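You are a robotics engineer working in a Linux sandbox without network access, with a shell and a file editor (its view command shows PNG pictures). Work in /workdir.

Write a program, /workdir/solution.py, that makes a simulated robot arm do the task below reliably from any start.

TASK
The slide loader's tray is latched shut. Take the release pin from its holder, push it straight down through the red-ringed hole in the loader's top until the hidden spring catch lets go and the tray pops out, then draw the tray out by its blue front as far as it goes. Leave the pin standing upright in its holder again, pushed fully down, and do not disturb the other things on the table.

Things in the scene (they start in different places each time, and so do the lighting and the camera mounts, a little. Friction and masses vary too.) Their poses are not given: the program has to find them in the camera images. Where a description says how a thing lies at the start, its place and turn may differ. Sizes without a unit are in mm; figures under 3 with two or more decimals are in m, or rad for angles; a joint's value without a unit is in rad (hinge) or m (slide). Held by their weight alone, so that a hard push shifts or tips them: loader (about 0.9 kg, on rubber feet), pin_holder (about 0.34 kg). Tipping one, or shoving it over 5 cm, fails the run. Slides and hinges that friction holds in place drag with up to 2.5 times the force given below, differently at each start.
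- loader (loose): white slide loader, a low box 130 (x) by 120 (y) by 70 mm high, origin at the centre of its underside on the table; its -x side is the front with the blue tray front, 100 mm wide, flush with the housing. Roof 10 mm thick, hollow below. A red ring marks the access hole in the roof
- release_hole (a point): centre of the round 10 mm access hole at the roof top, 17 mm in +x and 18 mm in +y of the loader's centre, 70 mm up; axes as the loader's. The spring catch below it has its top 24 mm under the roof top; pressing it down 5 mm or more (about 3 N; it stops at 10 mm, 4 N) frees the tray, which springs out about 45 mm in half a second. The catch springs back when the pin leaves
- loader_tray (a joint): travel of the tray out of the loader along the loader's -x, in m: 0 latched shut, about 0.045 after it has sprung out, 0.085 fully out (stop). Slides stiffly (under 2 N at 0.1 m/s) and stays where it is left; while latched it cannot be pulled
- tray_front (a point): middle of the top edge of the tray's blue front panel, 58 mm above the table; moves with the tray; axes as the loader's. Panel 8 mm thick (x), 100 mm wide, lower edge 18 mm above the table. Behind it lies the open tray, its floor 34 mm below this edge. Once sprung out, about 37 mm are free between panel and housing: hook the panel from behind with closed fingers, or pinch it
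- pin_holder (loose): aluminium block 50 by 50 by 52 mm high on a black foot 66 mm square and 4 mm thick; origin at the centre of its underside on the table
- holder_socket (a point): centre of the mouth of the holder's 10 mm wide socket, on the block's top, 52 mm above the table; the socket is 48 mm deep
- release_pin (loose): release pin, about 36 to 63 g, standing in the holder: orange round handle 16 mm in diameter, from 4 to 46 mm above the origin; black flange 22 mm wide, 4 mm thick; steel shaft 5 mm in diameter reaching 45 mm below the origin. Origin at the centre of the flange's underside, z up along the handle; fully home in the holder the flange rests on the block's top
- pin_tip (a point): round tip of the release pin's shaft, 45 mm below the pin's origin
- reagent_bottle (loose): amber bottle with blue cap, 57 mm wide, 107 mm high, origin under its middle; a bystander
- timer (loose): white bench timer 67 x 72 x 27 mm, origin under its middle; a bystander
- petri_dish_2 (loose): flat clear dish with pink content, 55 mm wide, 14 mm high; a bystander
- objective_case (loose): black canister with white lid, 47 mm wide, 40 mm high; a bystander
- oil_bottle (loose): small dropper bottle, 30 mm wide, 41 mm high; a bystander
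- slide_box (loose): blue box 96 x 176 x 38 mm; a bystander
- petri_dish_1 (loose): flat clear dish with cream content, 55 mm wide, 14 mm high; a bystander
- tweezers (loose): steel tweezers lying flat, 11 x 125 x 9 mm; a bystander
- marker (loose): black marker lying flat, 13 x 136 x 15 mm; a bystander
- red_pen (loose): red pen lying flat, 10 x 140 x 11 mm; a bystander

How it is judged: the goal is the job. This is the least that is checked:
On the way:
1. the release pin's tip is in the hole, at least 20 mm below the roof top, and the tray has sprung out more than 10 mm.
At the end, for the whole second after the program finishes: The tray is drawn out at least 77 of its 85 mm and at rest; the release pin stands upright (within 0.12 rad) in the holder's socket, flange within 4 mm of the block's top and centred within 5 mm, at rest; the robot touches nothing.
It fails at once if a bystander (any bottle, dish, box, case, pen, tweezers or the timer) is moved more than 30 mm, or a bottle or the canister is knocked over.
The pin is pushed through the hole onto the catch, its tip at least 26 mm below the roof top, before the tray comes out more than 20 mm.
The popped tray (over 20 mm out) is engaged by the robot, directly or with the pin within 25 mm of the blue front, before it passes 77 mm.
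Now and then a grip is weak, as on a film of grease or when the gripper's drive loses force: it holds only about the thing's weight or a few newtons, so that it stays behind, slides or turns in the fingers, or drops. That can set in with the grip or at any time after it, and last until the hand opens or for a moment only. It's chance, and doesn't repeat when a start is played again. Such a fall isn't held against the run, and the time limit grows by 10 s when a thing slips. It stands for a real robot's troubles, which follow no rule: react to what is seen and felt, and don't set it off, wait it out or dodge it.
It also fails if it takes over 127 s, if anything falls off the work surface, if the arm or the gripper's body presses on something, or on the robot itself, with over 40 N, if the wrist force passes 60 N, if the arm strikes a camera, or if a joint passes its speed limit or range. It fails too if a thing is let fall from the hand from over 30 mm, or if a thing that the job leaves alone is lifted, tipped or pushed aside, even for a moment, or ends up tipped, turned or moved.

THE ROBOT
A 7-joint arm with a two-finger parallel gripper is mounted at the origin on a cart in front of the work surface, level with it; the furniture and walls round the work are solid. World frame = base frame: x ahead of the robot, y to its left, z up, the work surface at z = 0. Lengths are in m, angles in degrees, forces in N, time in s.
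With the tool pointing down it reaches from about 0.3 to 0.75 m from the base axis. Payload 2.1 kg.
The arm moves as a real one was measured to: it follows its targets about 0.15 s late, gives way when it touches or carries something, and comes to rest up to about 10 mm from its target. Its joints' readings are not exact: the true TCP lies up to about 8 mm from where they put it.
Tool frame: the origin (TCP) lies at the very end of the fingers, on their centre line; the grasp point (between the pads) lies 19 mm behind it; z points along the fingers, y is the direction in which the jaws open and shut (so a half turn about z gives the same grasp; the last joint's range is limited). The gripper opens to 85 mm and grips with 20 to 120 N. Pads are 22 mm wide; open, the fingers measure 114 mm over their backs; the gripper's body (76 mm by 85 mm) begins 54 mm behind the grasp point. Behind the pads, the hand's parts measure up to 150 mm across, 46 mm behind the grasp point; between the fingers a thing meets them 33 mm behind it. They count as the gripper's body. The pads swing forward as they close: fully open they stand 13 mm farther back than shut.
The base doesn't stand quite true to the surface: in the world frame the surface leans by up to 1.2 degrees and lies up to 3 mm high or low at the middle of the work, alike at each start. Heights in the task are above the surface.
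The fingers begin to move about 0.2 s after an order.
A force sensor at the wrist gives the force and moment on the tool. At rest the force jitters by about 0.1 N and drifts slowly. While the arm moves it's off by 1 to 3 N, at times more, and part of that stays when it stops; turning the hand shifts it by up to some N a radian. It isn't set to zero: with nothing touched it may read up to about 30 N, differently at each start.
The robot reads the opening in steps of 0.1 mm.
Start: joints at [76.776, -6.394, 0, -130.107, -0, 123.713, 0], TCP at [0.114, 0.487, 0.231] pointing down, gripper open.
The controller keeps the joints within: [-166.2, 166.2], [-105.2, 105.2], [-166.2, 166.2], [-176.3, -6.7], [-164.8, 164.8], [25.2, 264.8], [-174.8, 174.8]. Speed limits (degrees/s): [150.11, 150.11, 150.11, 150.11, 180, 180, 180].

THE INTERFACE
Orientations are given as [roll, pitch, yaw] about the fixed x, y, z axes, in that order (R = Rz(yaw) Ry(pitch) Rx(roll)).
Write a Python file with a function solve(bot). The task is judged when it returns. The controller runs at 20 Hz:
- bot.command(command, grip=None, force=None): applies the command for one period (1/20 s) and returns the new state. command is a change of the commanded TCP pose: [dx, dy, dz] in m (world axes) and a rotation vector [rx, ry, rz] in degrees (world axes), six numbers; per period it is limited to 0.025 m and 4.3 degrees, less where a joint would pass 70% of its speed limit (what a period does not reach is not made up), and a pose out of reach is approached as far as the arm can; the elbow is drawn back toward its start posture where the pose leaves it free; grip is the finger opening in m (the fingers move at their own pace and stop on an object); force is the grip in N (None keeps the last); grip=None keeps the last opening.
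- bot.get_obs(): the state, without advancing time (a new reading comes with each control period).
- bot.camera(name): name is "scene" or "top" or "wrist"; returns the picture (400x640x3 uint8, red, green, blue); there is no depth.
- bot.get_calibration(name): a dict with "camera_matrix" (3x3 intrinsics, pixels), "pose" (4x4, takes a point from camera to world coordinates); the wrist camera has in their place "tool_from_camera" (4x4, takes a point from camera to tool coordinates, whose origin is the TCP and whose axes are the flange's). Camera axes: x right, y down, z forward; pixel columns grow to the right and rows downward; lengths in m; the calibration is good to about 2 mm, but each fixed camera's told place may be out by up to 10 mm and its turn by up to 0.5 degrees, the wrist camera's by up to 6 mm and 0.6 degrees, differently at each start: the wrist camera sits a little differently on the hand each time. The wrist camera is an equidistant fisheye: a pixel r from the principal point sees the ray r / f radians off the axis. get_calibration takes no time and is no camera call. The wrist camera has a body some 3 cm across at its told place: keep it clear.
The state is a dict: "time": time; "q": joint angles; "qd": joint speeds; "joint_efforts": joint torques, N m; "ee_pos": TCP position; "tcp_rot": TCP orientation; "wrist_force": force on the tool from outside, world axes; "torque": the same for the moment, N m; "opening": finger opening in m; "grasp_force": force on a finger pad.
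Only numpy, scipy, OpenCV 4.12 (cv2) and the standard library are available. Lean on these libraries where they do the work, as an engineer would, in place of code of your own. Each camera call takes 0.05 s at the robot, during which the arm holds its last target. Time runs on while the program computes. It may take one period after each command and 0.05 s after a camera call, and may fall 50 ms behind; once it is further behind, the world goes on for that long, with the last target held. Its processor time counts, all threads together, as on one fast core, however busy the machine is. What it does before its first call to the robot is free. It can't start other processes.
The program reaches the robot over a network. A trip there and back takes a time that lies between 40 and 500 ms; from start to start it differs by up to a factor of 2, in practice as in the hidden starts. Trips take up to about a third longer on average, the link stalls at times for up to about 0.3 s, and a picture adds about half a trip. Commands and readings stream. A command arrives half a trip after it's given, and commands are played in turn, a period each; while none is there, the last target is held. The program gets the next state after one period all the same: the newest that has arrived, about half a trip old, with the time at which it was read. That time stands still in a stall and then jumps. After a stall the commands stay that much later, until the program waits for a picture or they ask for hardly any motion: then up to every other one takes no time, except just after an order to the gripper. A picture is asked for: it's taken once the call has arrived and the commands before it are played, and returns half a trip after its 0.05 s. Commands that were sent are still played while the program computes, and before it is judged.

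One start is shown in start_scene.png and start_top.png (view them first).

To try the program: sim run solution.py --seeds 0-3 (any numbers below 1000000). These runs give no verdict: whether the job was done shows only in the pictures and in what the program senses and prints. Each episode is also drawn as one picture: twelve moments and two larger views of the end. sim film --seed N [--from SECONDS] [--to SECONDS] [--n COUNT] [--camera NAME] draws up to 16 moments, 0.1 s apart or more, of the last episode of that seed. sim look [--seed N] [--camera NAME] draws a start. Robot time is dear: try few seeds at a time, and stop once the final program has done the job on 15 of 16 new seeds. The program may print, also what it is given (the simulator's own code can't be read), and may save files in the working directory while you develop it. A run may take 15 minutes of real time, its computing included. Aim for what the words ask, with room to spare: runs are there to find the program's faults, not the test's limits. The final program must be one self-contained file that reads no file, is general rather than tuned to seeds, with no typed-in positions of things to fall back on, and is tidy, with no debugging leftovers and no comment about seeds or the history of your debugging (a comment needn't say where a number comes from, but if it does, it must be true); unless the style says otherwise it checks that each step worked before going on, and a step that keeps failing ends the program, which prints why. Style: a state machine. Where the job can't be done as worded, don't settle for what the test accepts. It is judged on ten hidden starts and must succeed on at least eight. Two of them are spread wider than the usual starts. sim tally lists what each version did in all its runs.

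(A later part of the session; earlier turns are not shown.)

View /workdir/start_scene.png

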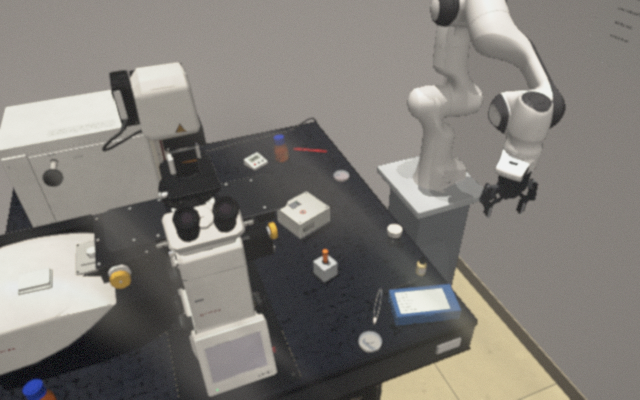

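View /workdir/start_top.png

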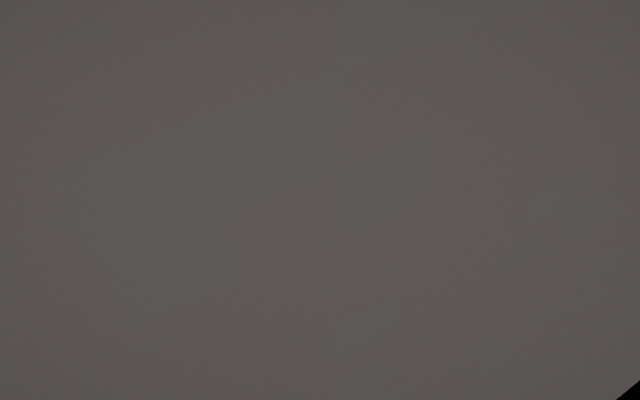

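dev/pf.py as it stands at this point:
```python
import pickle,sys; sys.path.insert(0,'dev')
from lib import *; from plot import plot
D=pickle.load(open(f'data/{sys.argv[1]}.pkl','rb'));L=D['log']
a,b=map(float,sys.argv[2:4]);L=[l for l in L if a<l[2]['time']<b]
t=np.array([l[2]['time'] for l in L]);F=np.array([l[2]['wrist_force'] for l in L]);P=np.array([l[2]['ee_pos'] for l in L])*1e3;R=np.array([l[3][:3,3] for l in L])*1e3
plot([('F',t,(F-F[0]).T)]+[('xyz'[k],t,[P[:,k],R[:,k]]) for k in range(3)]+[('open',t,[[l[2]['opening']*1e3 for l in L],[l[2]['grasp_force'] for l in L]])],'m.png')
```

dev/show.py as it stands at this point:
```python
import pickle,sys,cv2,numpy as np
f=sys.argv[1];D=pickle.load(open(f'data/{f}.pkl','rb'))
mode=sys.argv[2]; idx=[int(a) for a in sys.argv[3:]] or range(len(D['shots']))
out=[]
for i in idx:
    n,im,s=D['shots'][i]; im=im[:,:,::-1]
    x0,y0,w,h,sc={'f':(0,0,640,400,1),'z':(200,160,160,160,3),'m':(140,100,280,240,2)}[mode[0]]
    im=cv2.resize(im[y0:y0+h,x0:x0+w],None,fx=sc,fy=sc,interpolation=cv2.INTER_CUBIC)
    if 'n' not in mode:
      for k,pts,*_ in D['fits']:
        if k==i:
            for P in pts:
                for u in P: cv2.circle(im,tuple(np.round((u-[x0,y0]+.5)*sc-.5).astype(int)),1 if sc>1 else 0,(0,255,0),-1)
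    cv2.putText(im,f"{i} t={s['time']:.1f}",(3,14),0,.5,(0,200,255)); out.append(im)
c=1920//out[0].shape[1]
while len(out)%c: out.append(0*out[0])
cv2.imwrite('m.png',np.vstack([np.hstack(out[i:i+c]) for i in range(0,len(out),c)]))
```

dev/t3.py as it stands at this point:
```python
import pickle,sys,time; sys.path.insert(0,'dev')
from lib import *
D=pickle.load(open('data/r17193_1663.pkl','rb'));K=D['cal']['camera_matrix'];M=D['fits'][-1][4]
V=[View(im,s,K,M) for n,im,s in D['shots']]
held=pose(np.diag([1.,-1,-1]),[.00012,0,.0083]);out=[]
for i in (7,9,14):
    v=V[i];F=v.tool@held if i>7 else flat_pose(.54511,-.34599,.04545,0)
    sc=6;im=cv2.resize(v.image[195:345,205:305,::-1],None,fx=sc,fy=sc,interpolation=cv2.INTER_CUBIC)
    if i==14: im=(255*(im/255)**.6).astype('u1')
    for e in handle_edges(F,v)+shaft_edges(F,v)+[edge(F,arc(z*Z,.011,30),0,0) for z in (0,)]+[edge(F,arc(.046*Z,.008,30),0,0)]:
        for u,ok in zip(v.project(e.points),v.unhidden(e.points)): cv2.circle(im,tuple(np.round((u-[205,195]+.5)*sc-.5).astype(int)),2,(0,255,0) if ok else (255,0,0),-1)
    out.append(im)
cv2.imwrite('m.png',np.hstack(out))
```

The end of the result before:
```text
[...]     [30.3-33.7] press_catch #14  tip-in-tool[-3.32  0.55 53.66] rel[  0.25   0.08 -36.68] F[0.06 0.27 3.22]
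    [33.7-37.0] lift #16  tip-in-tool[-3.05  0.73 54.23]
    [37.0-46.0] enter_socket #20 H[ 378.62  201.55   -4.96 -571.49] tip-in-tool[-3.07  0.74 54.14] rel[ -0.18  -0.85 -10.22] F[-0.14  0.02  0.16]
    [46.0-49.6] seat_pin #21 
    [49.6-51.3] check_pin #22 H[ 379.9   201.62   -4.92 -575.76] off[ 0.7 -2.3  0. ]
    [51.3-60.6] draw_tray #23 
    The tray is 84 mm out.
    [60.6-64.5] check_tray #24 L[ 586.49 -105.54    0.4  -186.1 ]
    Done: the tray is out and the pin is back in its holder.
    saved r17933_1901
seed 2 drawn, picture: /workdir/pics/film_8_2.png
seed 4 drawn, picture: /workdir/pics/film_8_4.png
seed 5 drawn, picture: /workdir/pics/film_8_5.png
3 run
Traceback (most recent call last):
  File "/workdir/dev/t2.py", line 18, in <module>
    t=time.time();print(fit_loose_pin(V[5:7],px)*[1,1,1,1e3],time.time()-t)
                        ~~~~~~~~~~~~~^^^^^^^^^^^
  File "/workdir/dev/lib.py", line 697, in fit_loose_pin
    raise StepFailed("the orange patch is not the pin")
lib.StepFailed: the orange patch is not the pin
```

```bash
cd /workdir; python3 dev/pf.py r17954_1899 14 75; mv m.png m1.png; python3 dev/show.py r17954_1899 z 6 7 8 9 11 13 14 15; mv m.png a.png; python3 dev/show.py r17933_1901 z 6 7 8 9 11 12 13 14; python3 -c "
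import cv2,numpy as np
cv2.imwrite('m.png',np.vstack([cv2.imread('a.png'),cv2.imread('m.png')]))
import pickle
np.set_printoptions(precision=2,suppress=True,linewidth=170)
for f in ('r17954_1899','r17933_1901'):
  D=pickle.load(open(f'data/{f}.pkl','rb'))
  for k in D['fits']: print(k[0],k[2]*1e3,k[3],D['shots'][k[0]][2]['opening'])
"
```

View /workdir/m1.png

View /workdir/m.png

```text
1 [ 3.38 -1.31 -5.2   2.95 -0.35  4.75] [1. 1. 1.] 0.0
3 [ 584.08 -112.13   -0.46 -340.53] [1. 1.] 0.08498700000000001
4 [ 585.33 -113.     -3.79 -340.95] [0.72 1.  ] 0.08498700000000001
5 [ 504.03 -257.93   -4.11 -549.45   -0.22   -0.21] [0.93 0.69 1.   0.8 ] 0.08498700000000001
6 [ 503.95 -257.73   -3.82 -545.28   -0.31   -0.22] [0.95 0.62 1.   0.3 ] 0.08498700000000001
7 [ 1.21  1.21 -0.  ] [0.44 0.33 1.  ] 0.042028
8 [ 0.03 -0.29 -0.54  0.7  -4.81] [0.   1.   0.57] 0.013832
8 [-0.38 -0.38  0.39 -3.45 32.65] [0.88 1.   1.  ] 0.013832
9 [ 0.03 -0.3  -0.52  0.58 -4.55] [0.   1.   0.57] 0.013832
9 [-0.35 -0.39  0.38 -3.82 32.51] [0.88 1.   1.  ] 0.013832
10 [  0.09  -0.63  -0.49 -10.51 -11.33] [0. 1. 1. 1. 0.] 0.013832
10 [ 584.95 -113.32   -3.59 -338.07] [0.78 1.  ] 0.013832
11 [ 0.03 -0.33 -0.52  0.71 -4.76] [0.   1.   0.57] 0.013832
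11 [-0.39 -0.4   0.44 -3.52 31.86] [0.88 1.   1.  ] 0.013832
11 [ 584.54 -112.59   -3.29 -340.36] [0.98 0.97] 0.013832
12 [ 0.03 -0.33 -0.51  0.8  -4.88] [0.   1.   0.57] 0.013832
12 [-0.45 -0.4   0.52 -3.08 31.15] [0.88 1.   1.  ] 0.013832
12 [ 584.45 -112.38   -3.02 -339.21] [1. 1.] 0.013832
13 [ 0.03 -0.32 -0.54  0.93 -5.03] [0.   1.   0.57] 0.013832
13 [-0.41 -0.41  0.43 -3.61 31.95] [0.88 1.   1.  ] 0.013832
14 [ 0.03 -0.32 -0.52  0.83 -4.94] [0.   1.   0.71] 0.013832
14 [45.02] [1.] 0.013832
15 [ 0.03 -0.32 -0.53  0.79 -4.91] [0.   1.   0.57] 0.013832
15 [-0.47 -0.39  0.54 -3.17 30.52] [0.88 1.   1.  ] 0.013832
16 [ 0.03 -0.31 -0.54  0.83 -4.86] [0.   1.   0.57] 0.013832
16 [-0.43 -0.4   0.46 -3.6  31.5 ] [0.88 1.   1.  ] 0.013832
17 [ 0.03 -0.3  -0.52  0.6  -4.57] [0.   1.   0.57] 0.013832
17 [-0.35 -0.39  0.38 -3.57 31.91] [0.88 1.   1.  ] 0.013832
18 [ 0.02 -0.61 -0.66 -8.43 -1.24] [0.   1.   0.43 0.94 0.8 ] 0.013832
18 [ -0.05  -0.8   -0.2  -14.47  38.48] [0. 1. 1. 1. 1.] 0.013832
18 [ 504.65 -258.26   -3.8  -541.57] [1. 1.] 0.013832
19 [ 0.03 -0.3  -0.51  0.65 -4.72] [0.   1.   0.57] 0.013832
19 [-0.37 -0.39  0.4  -3.75 32.9 ] [0.88 1.   1.  ] 0.013832
19 [ 504.71 -258.05   -3.79 -541.08] [1.   0.86] 0.013832
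20 [ 0.03 -0.31 -0.53  0.65 -4.7 ] [0.   1.   0.57] 0.013832
20 [-0.4  -0.39  0.45 -3.42 32.01] [0.88 1.   1.  ] 0.013832
20 [ 504.71 -258.1    -3.77 -541.83] [1.   0.79] 0.013832
21 [ 0.03 -0.3  -0.54  0.65 -4.66] [0.   1.   0.57] 0.013832
21 [-0.39 -0.38  0.43 -3.49 32.26] [0.88 1.   1.  ] 0.013832
22 [ 0.03 -0.31 -0.52  0.6  -4.71] [0.   1.   0.57] 0.013832
22 [-0.43 -0.38  0.48 -3.21 32.25] [0.88 1.   1.  ] 0.013832
23 [ 504.71 -258.49   -3.77 -541.94    0.22    0.11] [0.95 0.75 0.   1.  ] 0.042028
24 [45.3] [1.] 0.0
25 [ 585.   -114.24   -2.87 -339.67] [1. 1.] 0.08498700000000001
25 [85.81] [1.] 0.08498700000000001
1 [-5.12 -2.   -3.83  2.2  -0.79  3.47] [1. 1. 1.] 0.0
3 [ 587.65 -104.23   -1.16 -185.2 ] [1. 1.] 0.08498700000000001
4 [ 586.6  -104.65    0.98 -182.89] [0.98 1.  ] 0.08498700000000001
5 [ 379.18  200.46   -2.28 -558.02    1.56    0.89] [1.   0.56 0.   1.  ] 0.08498700000000001
6 [ 379.71  200.95   -5.07 -553.66    0.63   -0.05] [0.8  0.69 0.1  1.  ] 0.08498700000000001
7 [1.64 0.88 0.  ] [0.88 0.   1.  ] 0.042028
8 [-0.11 -0.21 -2.29  2.14  0.02] [0.12 0.33 0.38] 0.017024
8 [-2.84 -0.97  3.78  2.54 -5.6 ] [1.   1.   0.89] 0.017024
9 [-0.11 -0.19 -2.22  1.51  0.17] [0.12 0.33 0.38] 0.017024
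9 [-2.86 -0.98  3.8   2.97 -6.7 ] [1.   1.   0.89] 0.017024
10 [-0.21 -0.59 -3.   -4.06  8.55] [0.12 0.56 0.75 1.   1.  ] 0.017024
10 [ -2.96  -0.87   3.89   7.22 -11.01] [1. 1. 1. 1. 1.] 0.017024
10 [ 586.37 -104.31    0.79 -183.4 ] [1. 1.] 0.017024
11 [-0.04 -0.15 -0.64  0.25 -0.05] [0.12 0.22 0.25] 0.017024
11 [-2.84 -0.96  3.65  2.75 -6.82] [1.   1.   0.89] 0.017024
11 [ 586.44 -103.66    0.5  -182.87] [1. 1.] 0.017024
12 [ 0.   -0.08 -0.11 -1.01 -0.54] [0.12 0.22 0.38] 0.017024
12 [-2.88 -0.96  3.68  2.65 -7.51] [1.   1.   0.89] 0.017024
13 [-0.21 -1.79 -2.19  0.88 -1.33] [1. 1. 0.] 0.017024
13 [-2.65 -0.93  3.87  3.33  3.94] [1.   1.   0.89] 0.017024
14 [-0.02 -0.1   0.03  3.52 -0.48] [1. 1. 1.] 0.017024
14 [42.74] [1.] 0.017024
15 [-0.   -0.22 -0.57  2.2  -3.73] [1.   1.   0.89] 0.017024
16 [ 0.01 -0.2  -0.54  2.43 -3.94] [1.   1.   0.89] 0.017024
17 [ 0.01 -0.24 -0.46  2.59 -3.78] [1.   1.   0.89] 0.017024
18 [-0.01 -0.18 -0.33  8.09 -8.86] [1.   1.   0.89 1.   1.  ] 0.017024
18 [ 379.17  201.42   -4.99 -568.27] [1.   0.65] 0.017024
19 [ 0.   -0.25 -0.45  2.72 -3.7 ] [1.   1.   0.89] 0.017024
19 [ 378.62  201.55   -4.96 -571.49] [0.72 0.79] 0.017024
20 [ 0.   -0.25 -0.45  2.96 -3.78] [1.   1.   0.89] 0.017024
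21 [-0.02 -0.21 -0.13  1.98 -1.19] [1.   1.   0.89] 0.017024
22 [ 379.9   201.62   -4.92 -575.76    0.7    -2.3 ] [0.93 0.62 0.   1.  ] 0.042028
23 [45.71] [0.9] 0.0
24 [ 586.49 -105.54    0.4  -186.1 ] [0.98 1.  ] 0.08498700000000001
24 [83.71] [1.] 0.08498700000000001
```

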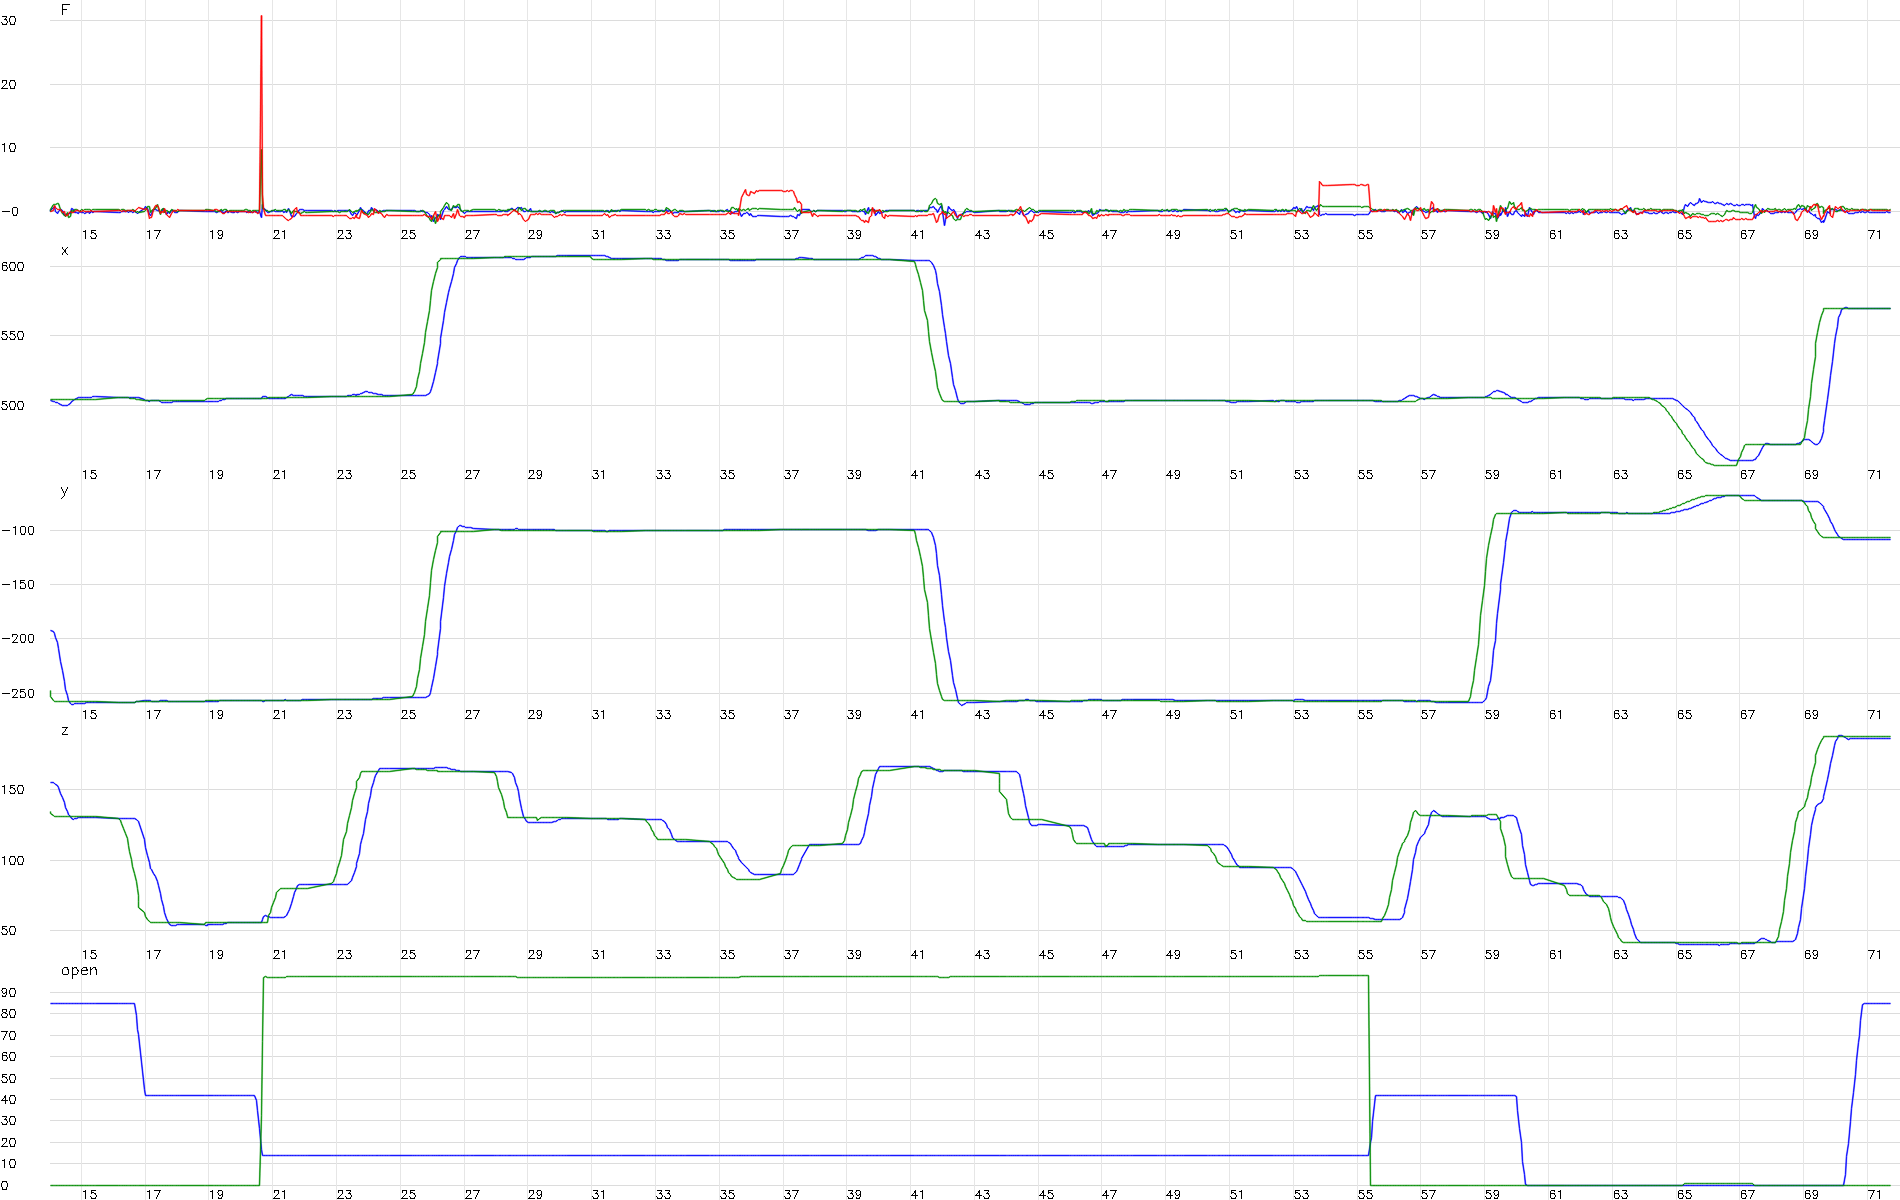

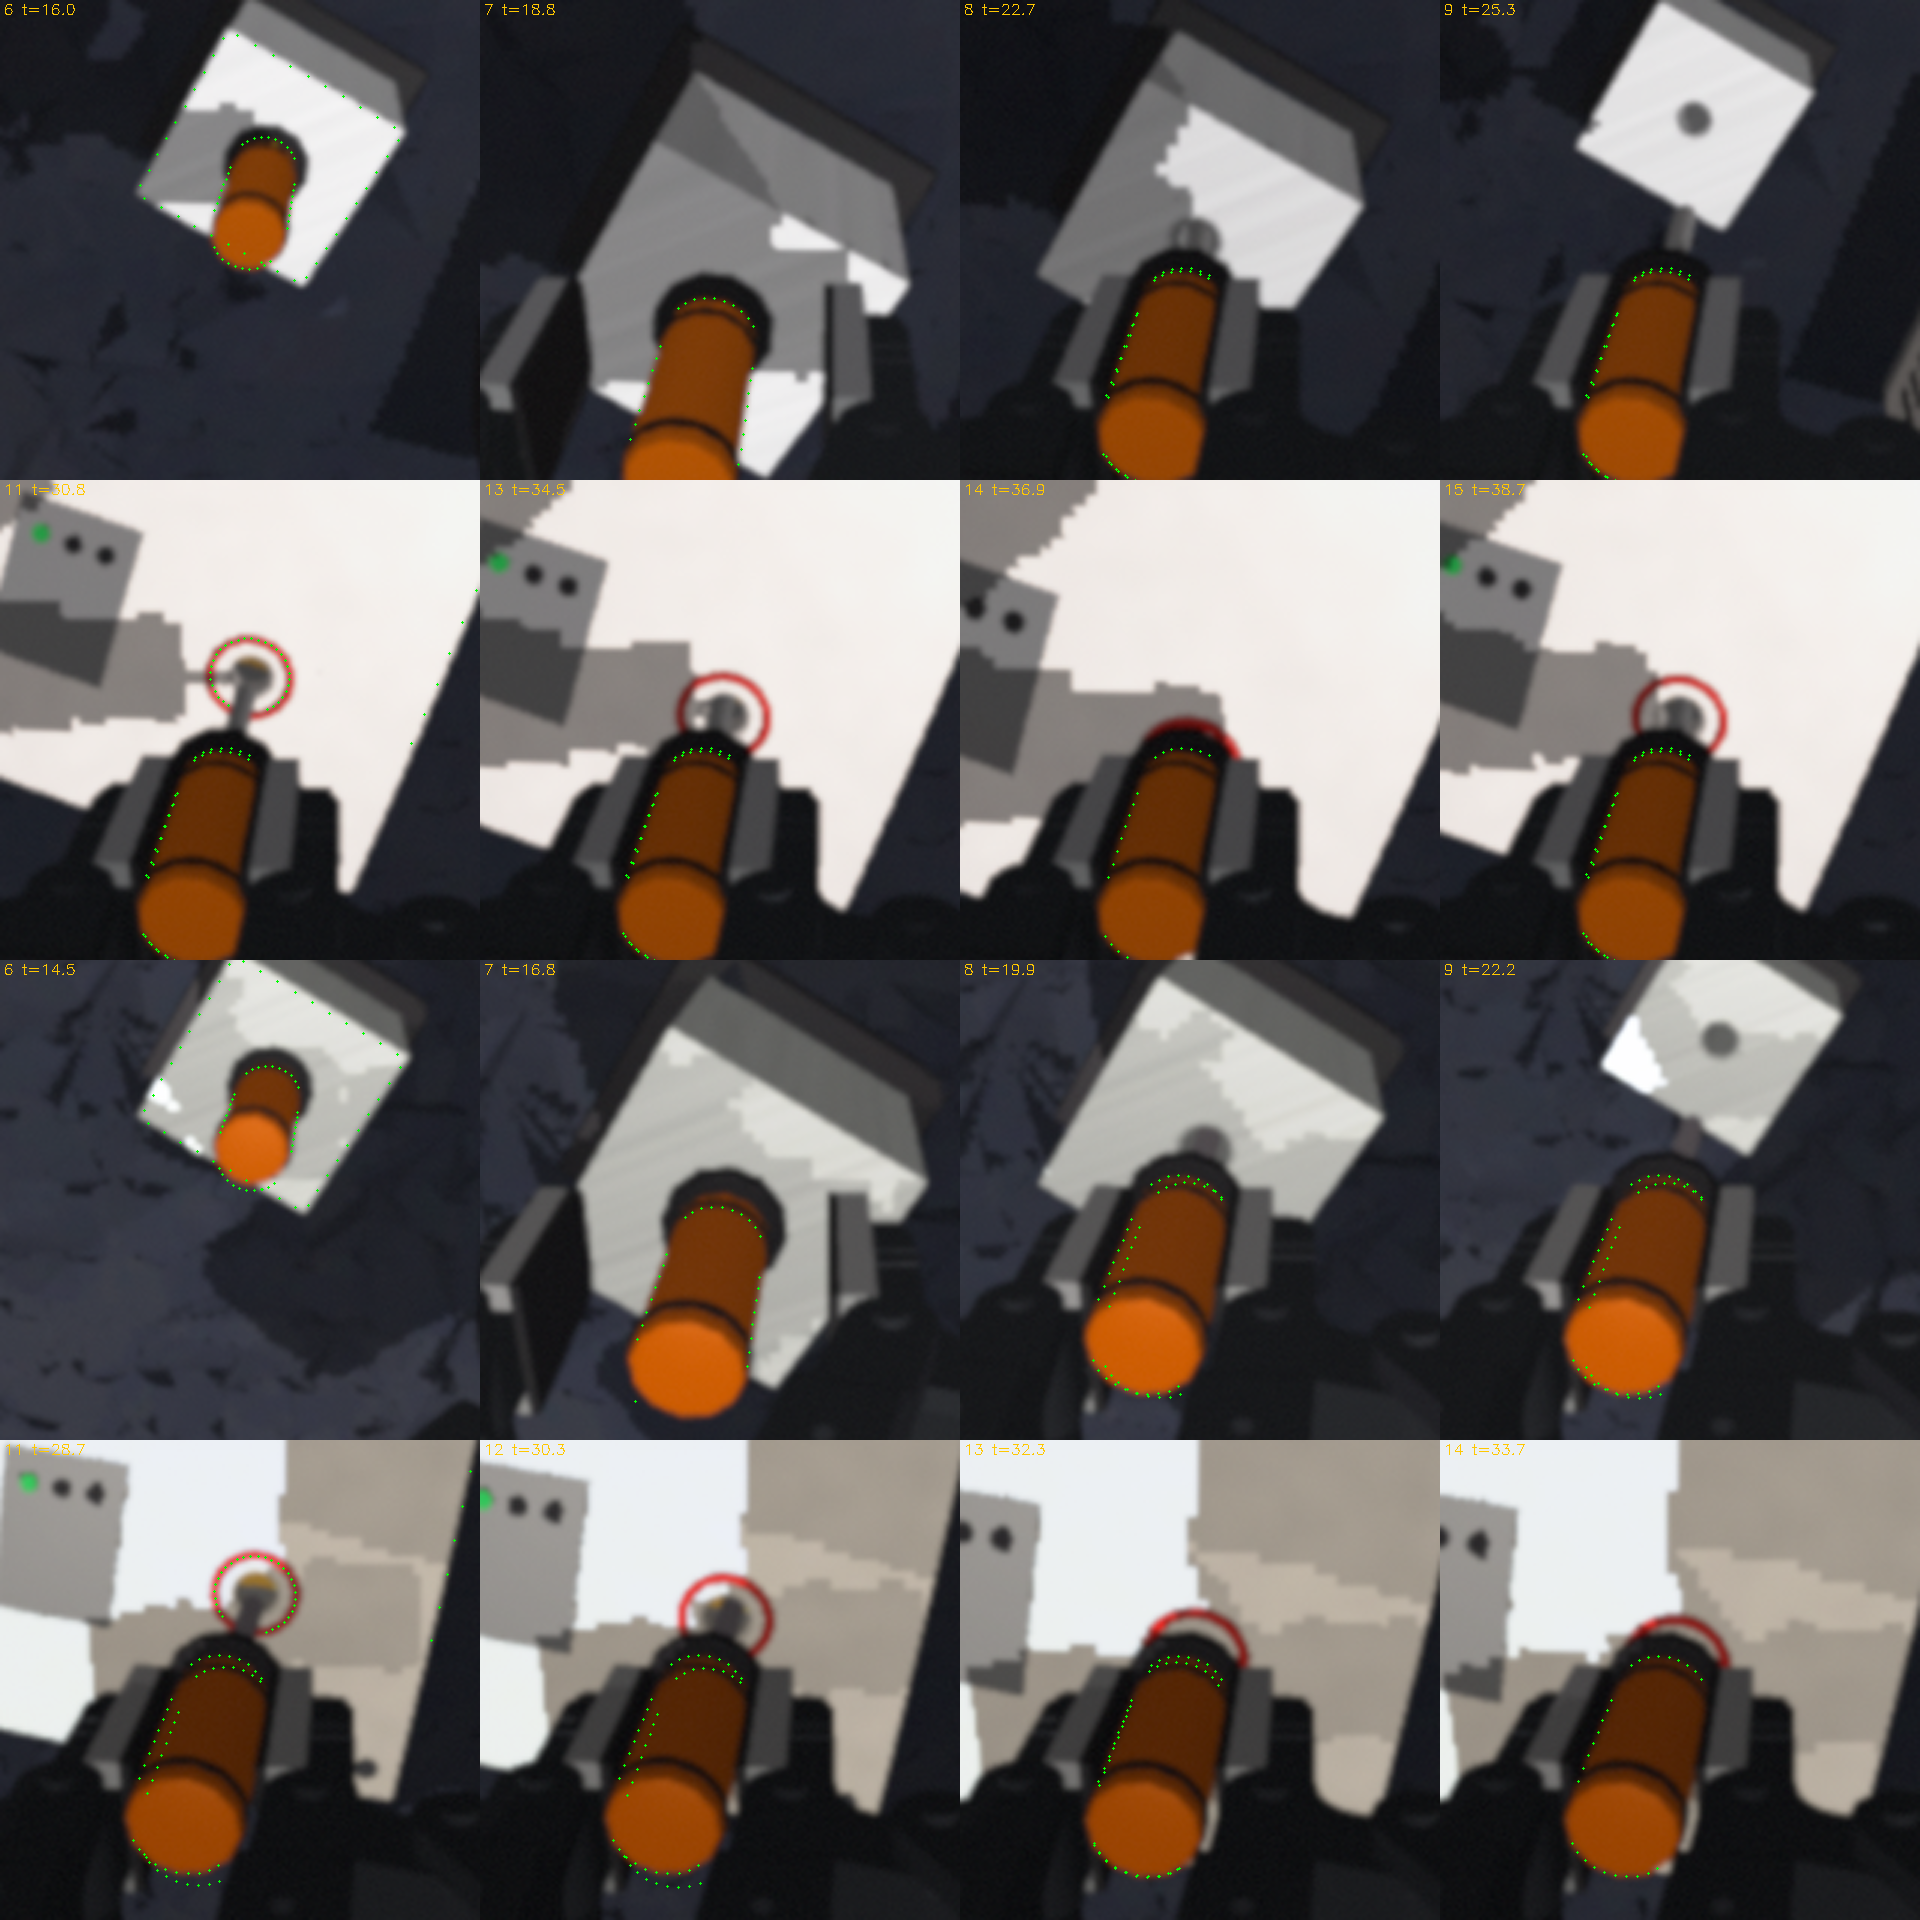

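```bash
cd /workdir; cat > dev/t4.py <<'E'
import pickle,sys,time; sys.path.insert(0,'dev')
from lib import *
import lib
np.set_printoptions(precision=2,suppress=True,linewidth=170)
_er=lib.edge_response
for f in ('r17193_1663','r17954_1899','r17980_1897','r17933_1901'):
    D=pickle.load(open(f'data/{f}.pkl','rb'));L=D['log'];K=D['cal']['camera_matrix'];M=D['fits'][-1][4]
    i=next(i for i,l in enumerate(L) if l[2]['time']>10 and l[2]['opening']<.035)
    H=[k for k in D['fits'] if k[0]==6][-1][2]
    print(f)
    for l in L[i-1:i+6]: s=l[2];print('  ',round(s['time'],2),s['opening']*1e3,round(s['grasp_force']),(s['ee_pos']-H[:3]-SOCKET)*1e3,s['wrist_force']-L[i-5][2]['wrist_force'])
    V=[View(im,s,K,M) for n,im,s in D['shots']]
    for v in V: v.channel('orange'); v._channels['neg']=-v.channel('orange'); 
    def model(v,view):
        F=flat_pose(*v[:4]);fr,eye=pin_facing(shifted(F,SOCKET+[*v[4:6],0]),view)
        return [block_edge(F),edge(fr,flanks(v[9],.012,.038,eye,8),'orange','above'),edge(fr,rim(v[6],HANDLE_TOP,1,eye,10),'orange','above'),
          edge(fr,arc(v[7]*Z,.008,10,0,2.0),'neg','line'),edge(fr,arc(0*Z,v[8],12,0,2.6),'light','below')]
    r=fit(model,np.r_[H[:4],0,0,.0075,.0415,.011,.008],[.003,.003,.004,.05,.001,.001,.001,.002,.001,.001],V[5:8],(5,4,3,2,2))
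    print(r.values*1e3-np.r_[H[:4]*1e3,np.zeros(6)],r.support)
E
python3 dev/t4.py
```

```text
r17193_1663
   19.17 36.708000000000006 0 [1.02 1.17 8.26] [-0.01 -0.17 -0.13]
   19.23 27.93 0 [1.04 1.24 8.25] [ 0.07 -0.12 -0.09]
   19.27 21.679000000000002 1 [1.05 1.23 8.26] [-0.03 -0.43 -0.08]
   19.32 17.29 59 [1.4  1.03 8.71] [ 0.89 -0.63 -0.23]
   19.38 17.157000000000004 59 [1.49 0.96 8.83] [ 0.06 -0.16 -0.53]
   19.42 17.157000000000004 59 [1.4  1.08 8.71] [0.   0.01 0.76]
   19.47 17.157000000000004 59 [1.37 1.12 8.68] [ 0.   -0.1   0.46]
[-0.45  0.31  1.46 -1.86 -0.14  0.38  7.27 41.95 10.44  7.45] [0.7  0.62 0.89 1.   1.  ]
r17954_1899
   20.49 39.634 0 [1.16 0.98 7.81] [ 0.05  0.14 -0.08]
   20.52 34.846000000000004 0 [1.18 0.99 7.82] [ 0.02  0.12 -0.23]
   20.58 26.201 0 [1.22 0.99 7.85] [ 0.07  0.08 -0.11]
   20.65 16.492 33 [1.23 0.87 8.01] [-0.78  9.63 31.02]
   20.68 13.699000000000002 67 [2.25 0.37 9.72] [1.16 0.31 2.7 ]
   20.72 13.832 97 [ 2.54  0.45 11.78] [0.63 0.38 0.51]
   20.78 13.832 97 [ 2.2   0.79 12.34] [ 0.48  0.1  -0.59]
[-0.37  0.24  0.79  0.78 -0.38  0.14  7.29 42.1  10.2   7.51] [0.5  0.06 0.   0.6  0.42]
r17980_1897
   21.38 39.634 0 [-0.57  0.69  6.54] [0.09 0.07 0.01]
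   21.43 33.64900000000001 0 [-0.63  0.6   6.57] [ 0.03  0.13 -0.14]
   21.51 21.28 3 [-0.64  0.58  6.57] [-0.35 -0.13 -0.34]
   21.56 14.497000000000002 119 [-0.1   0.02  7.43] [ 0.4  -0.32  1.52]
   21.61 14.497000000000002 125 [ 0.73 -0.6   8.59] [ 0.33 -0.22  0.67]
   21.64 14.497000000000002 125 [ 0.65 -0.55  8.48] [ 0.08 -0.03 -0.59]
   21.69 14.497000000000002 125 [ 0.28 -0.28  8.06] [-0.06  0.04 -0.44]
[-0.3   0.23  0.5  -0.66  0.16  0.37  7.06 41.19 10.37  7.35] [0.52 0.12 0.   0.6  1.  ]
r17933_1901
   17.99 40.565000000000005 0 [2.14 0.51 9.09] [ 0.04  0.02 -0.07]
   18.05 32.452 0 [2.17 0.48 9.1 ] [0.08 0.05 0.04]
   18.08 27.531 0 [2.14 0.52 9.08] [ 0.06  0.01 -0.02]
   18.14 19.019000000000002 36 [2.29 0.84 9.25] [-1.19  0.64  5.48]
   18.19 17.157000000000004 59 [2.76 1.57 9.68] [0.2  0.45 0.03]
   18.24 17.024 59 [2.58 1.53 9.56] [-0.35  0.34  1.59]
   18.27 17.024 59 [2.59 1.48 9.56] [-0.33  0.26  0.95]
[ 0.53  0.45 -2.05 -6.76 -0.02  0.12  7.41 41.12 11.54  7.18] [0.36 0.44 0.71 1.   0.5 ]
```

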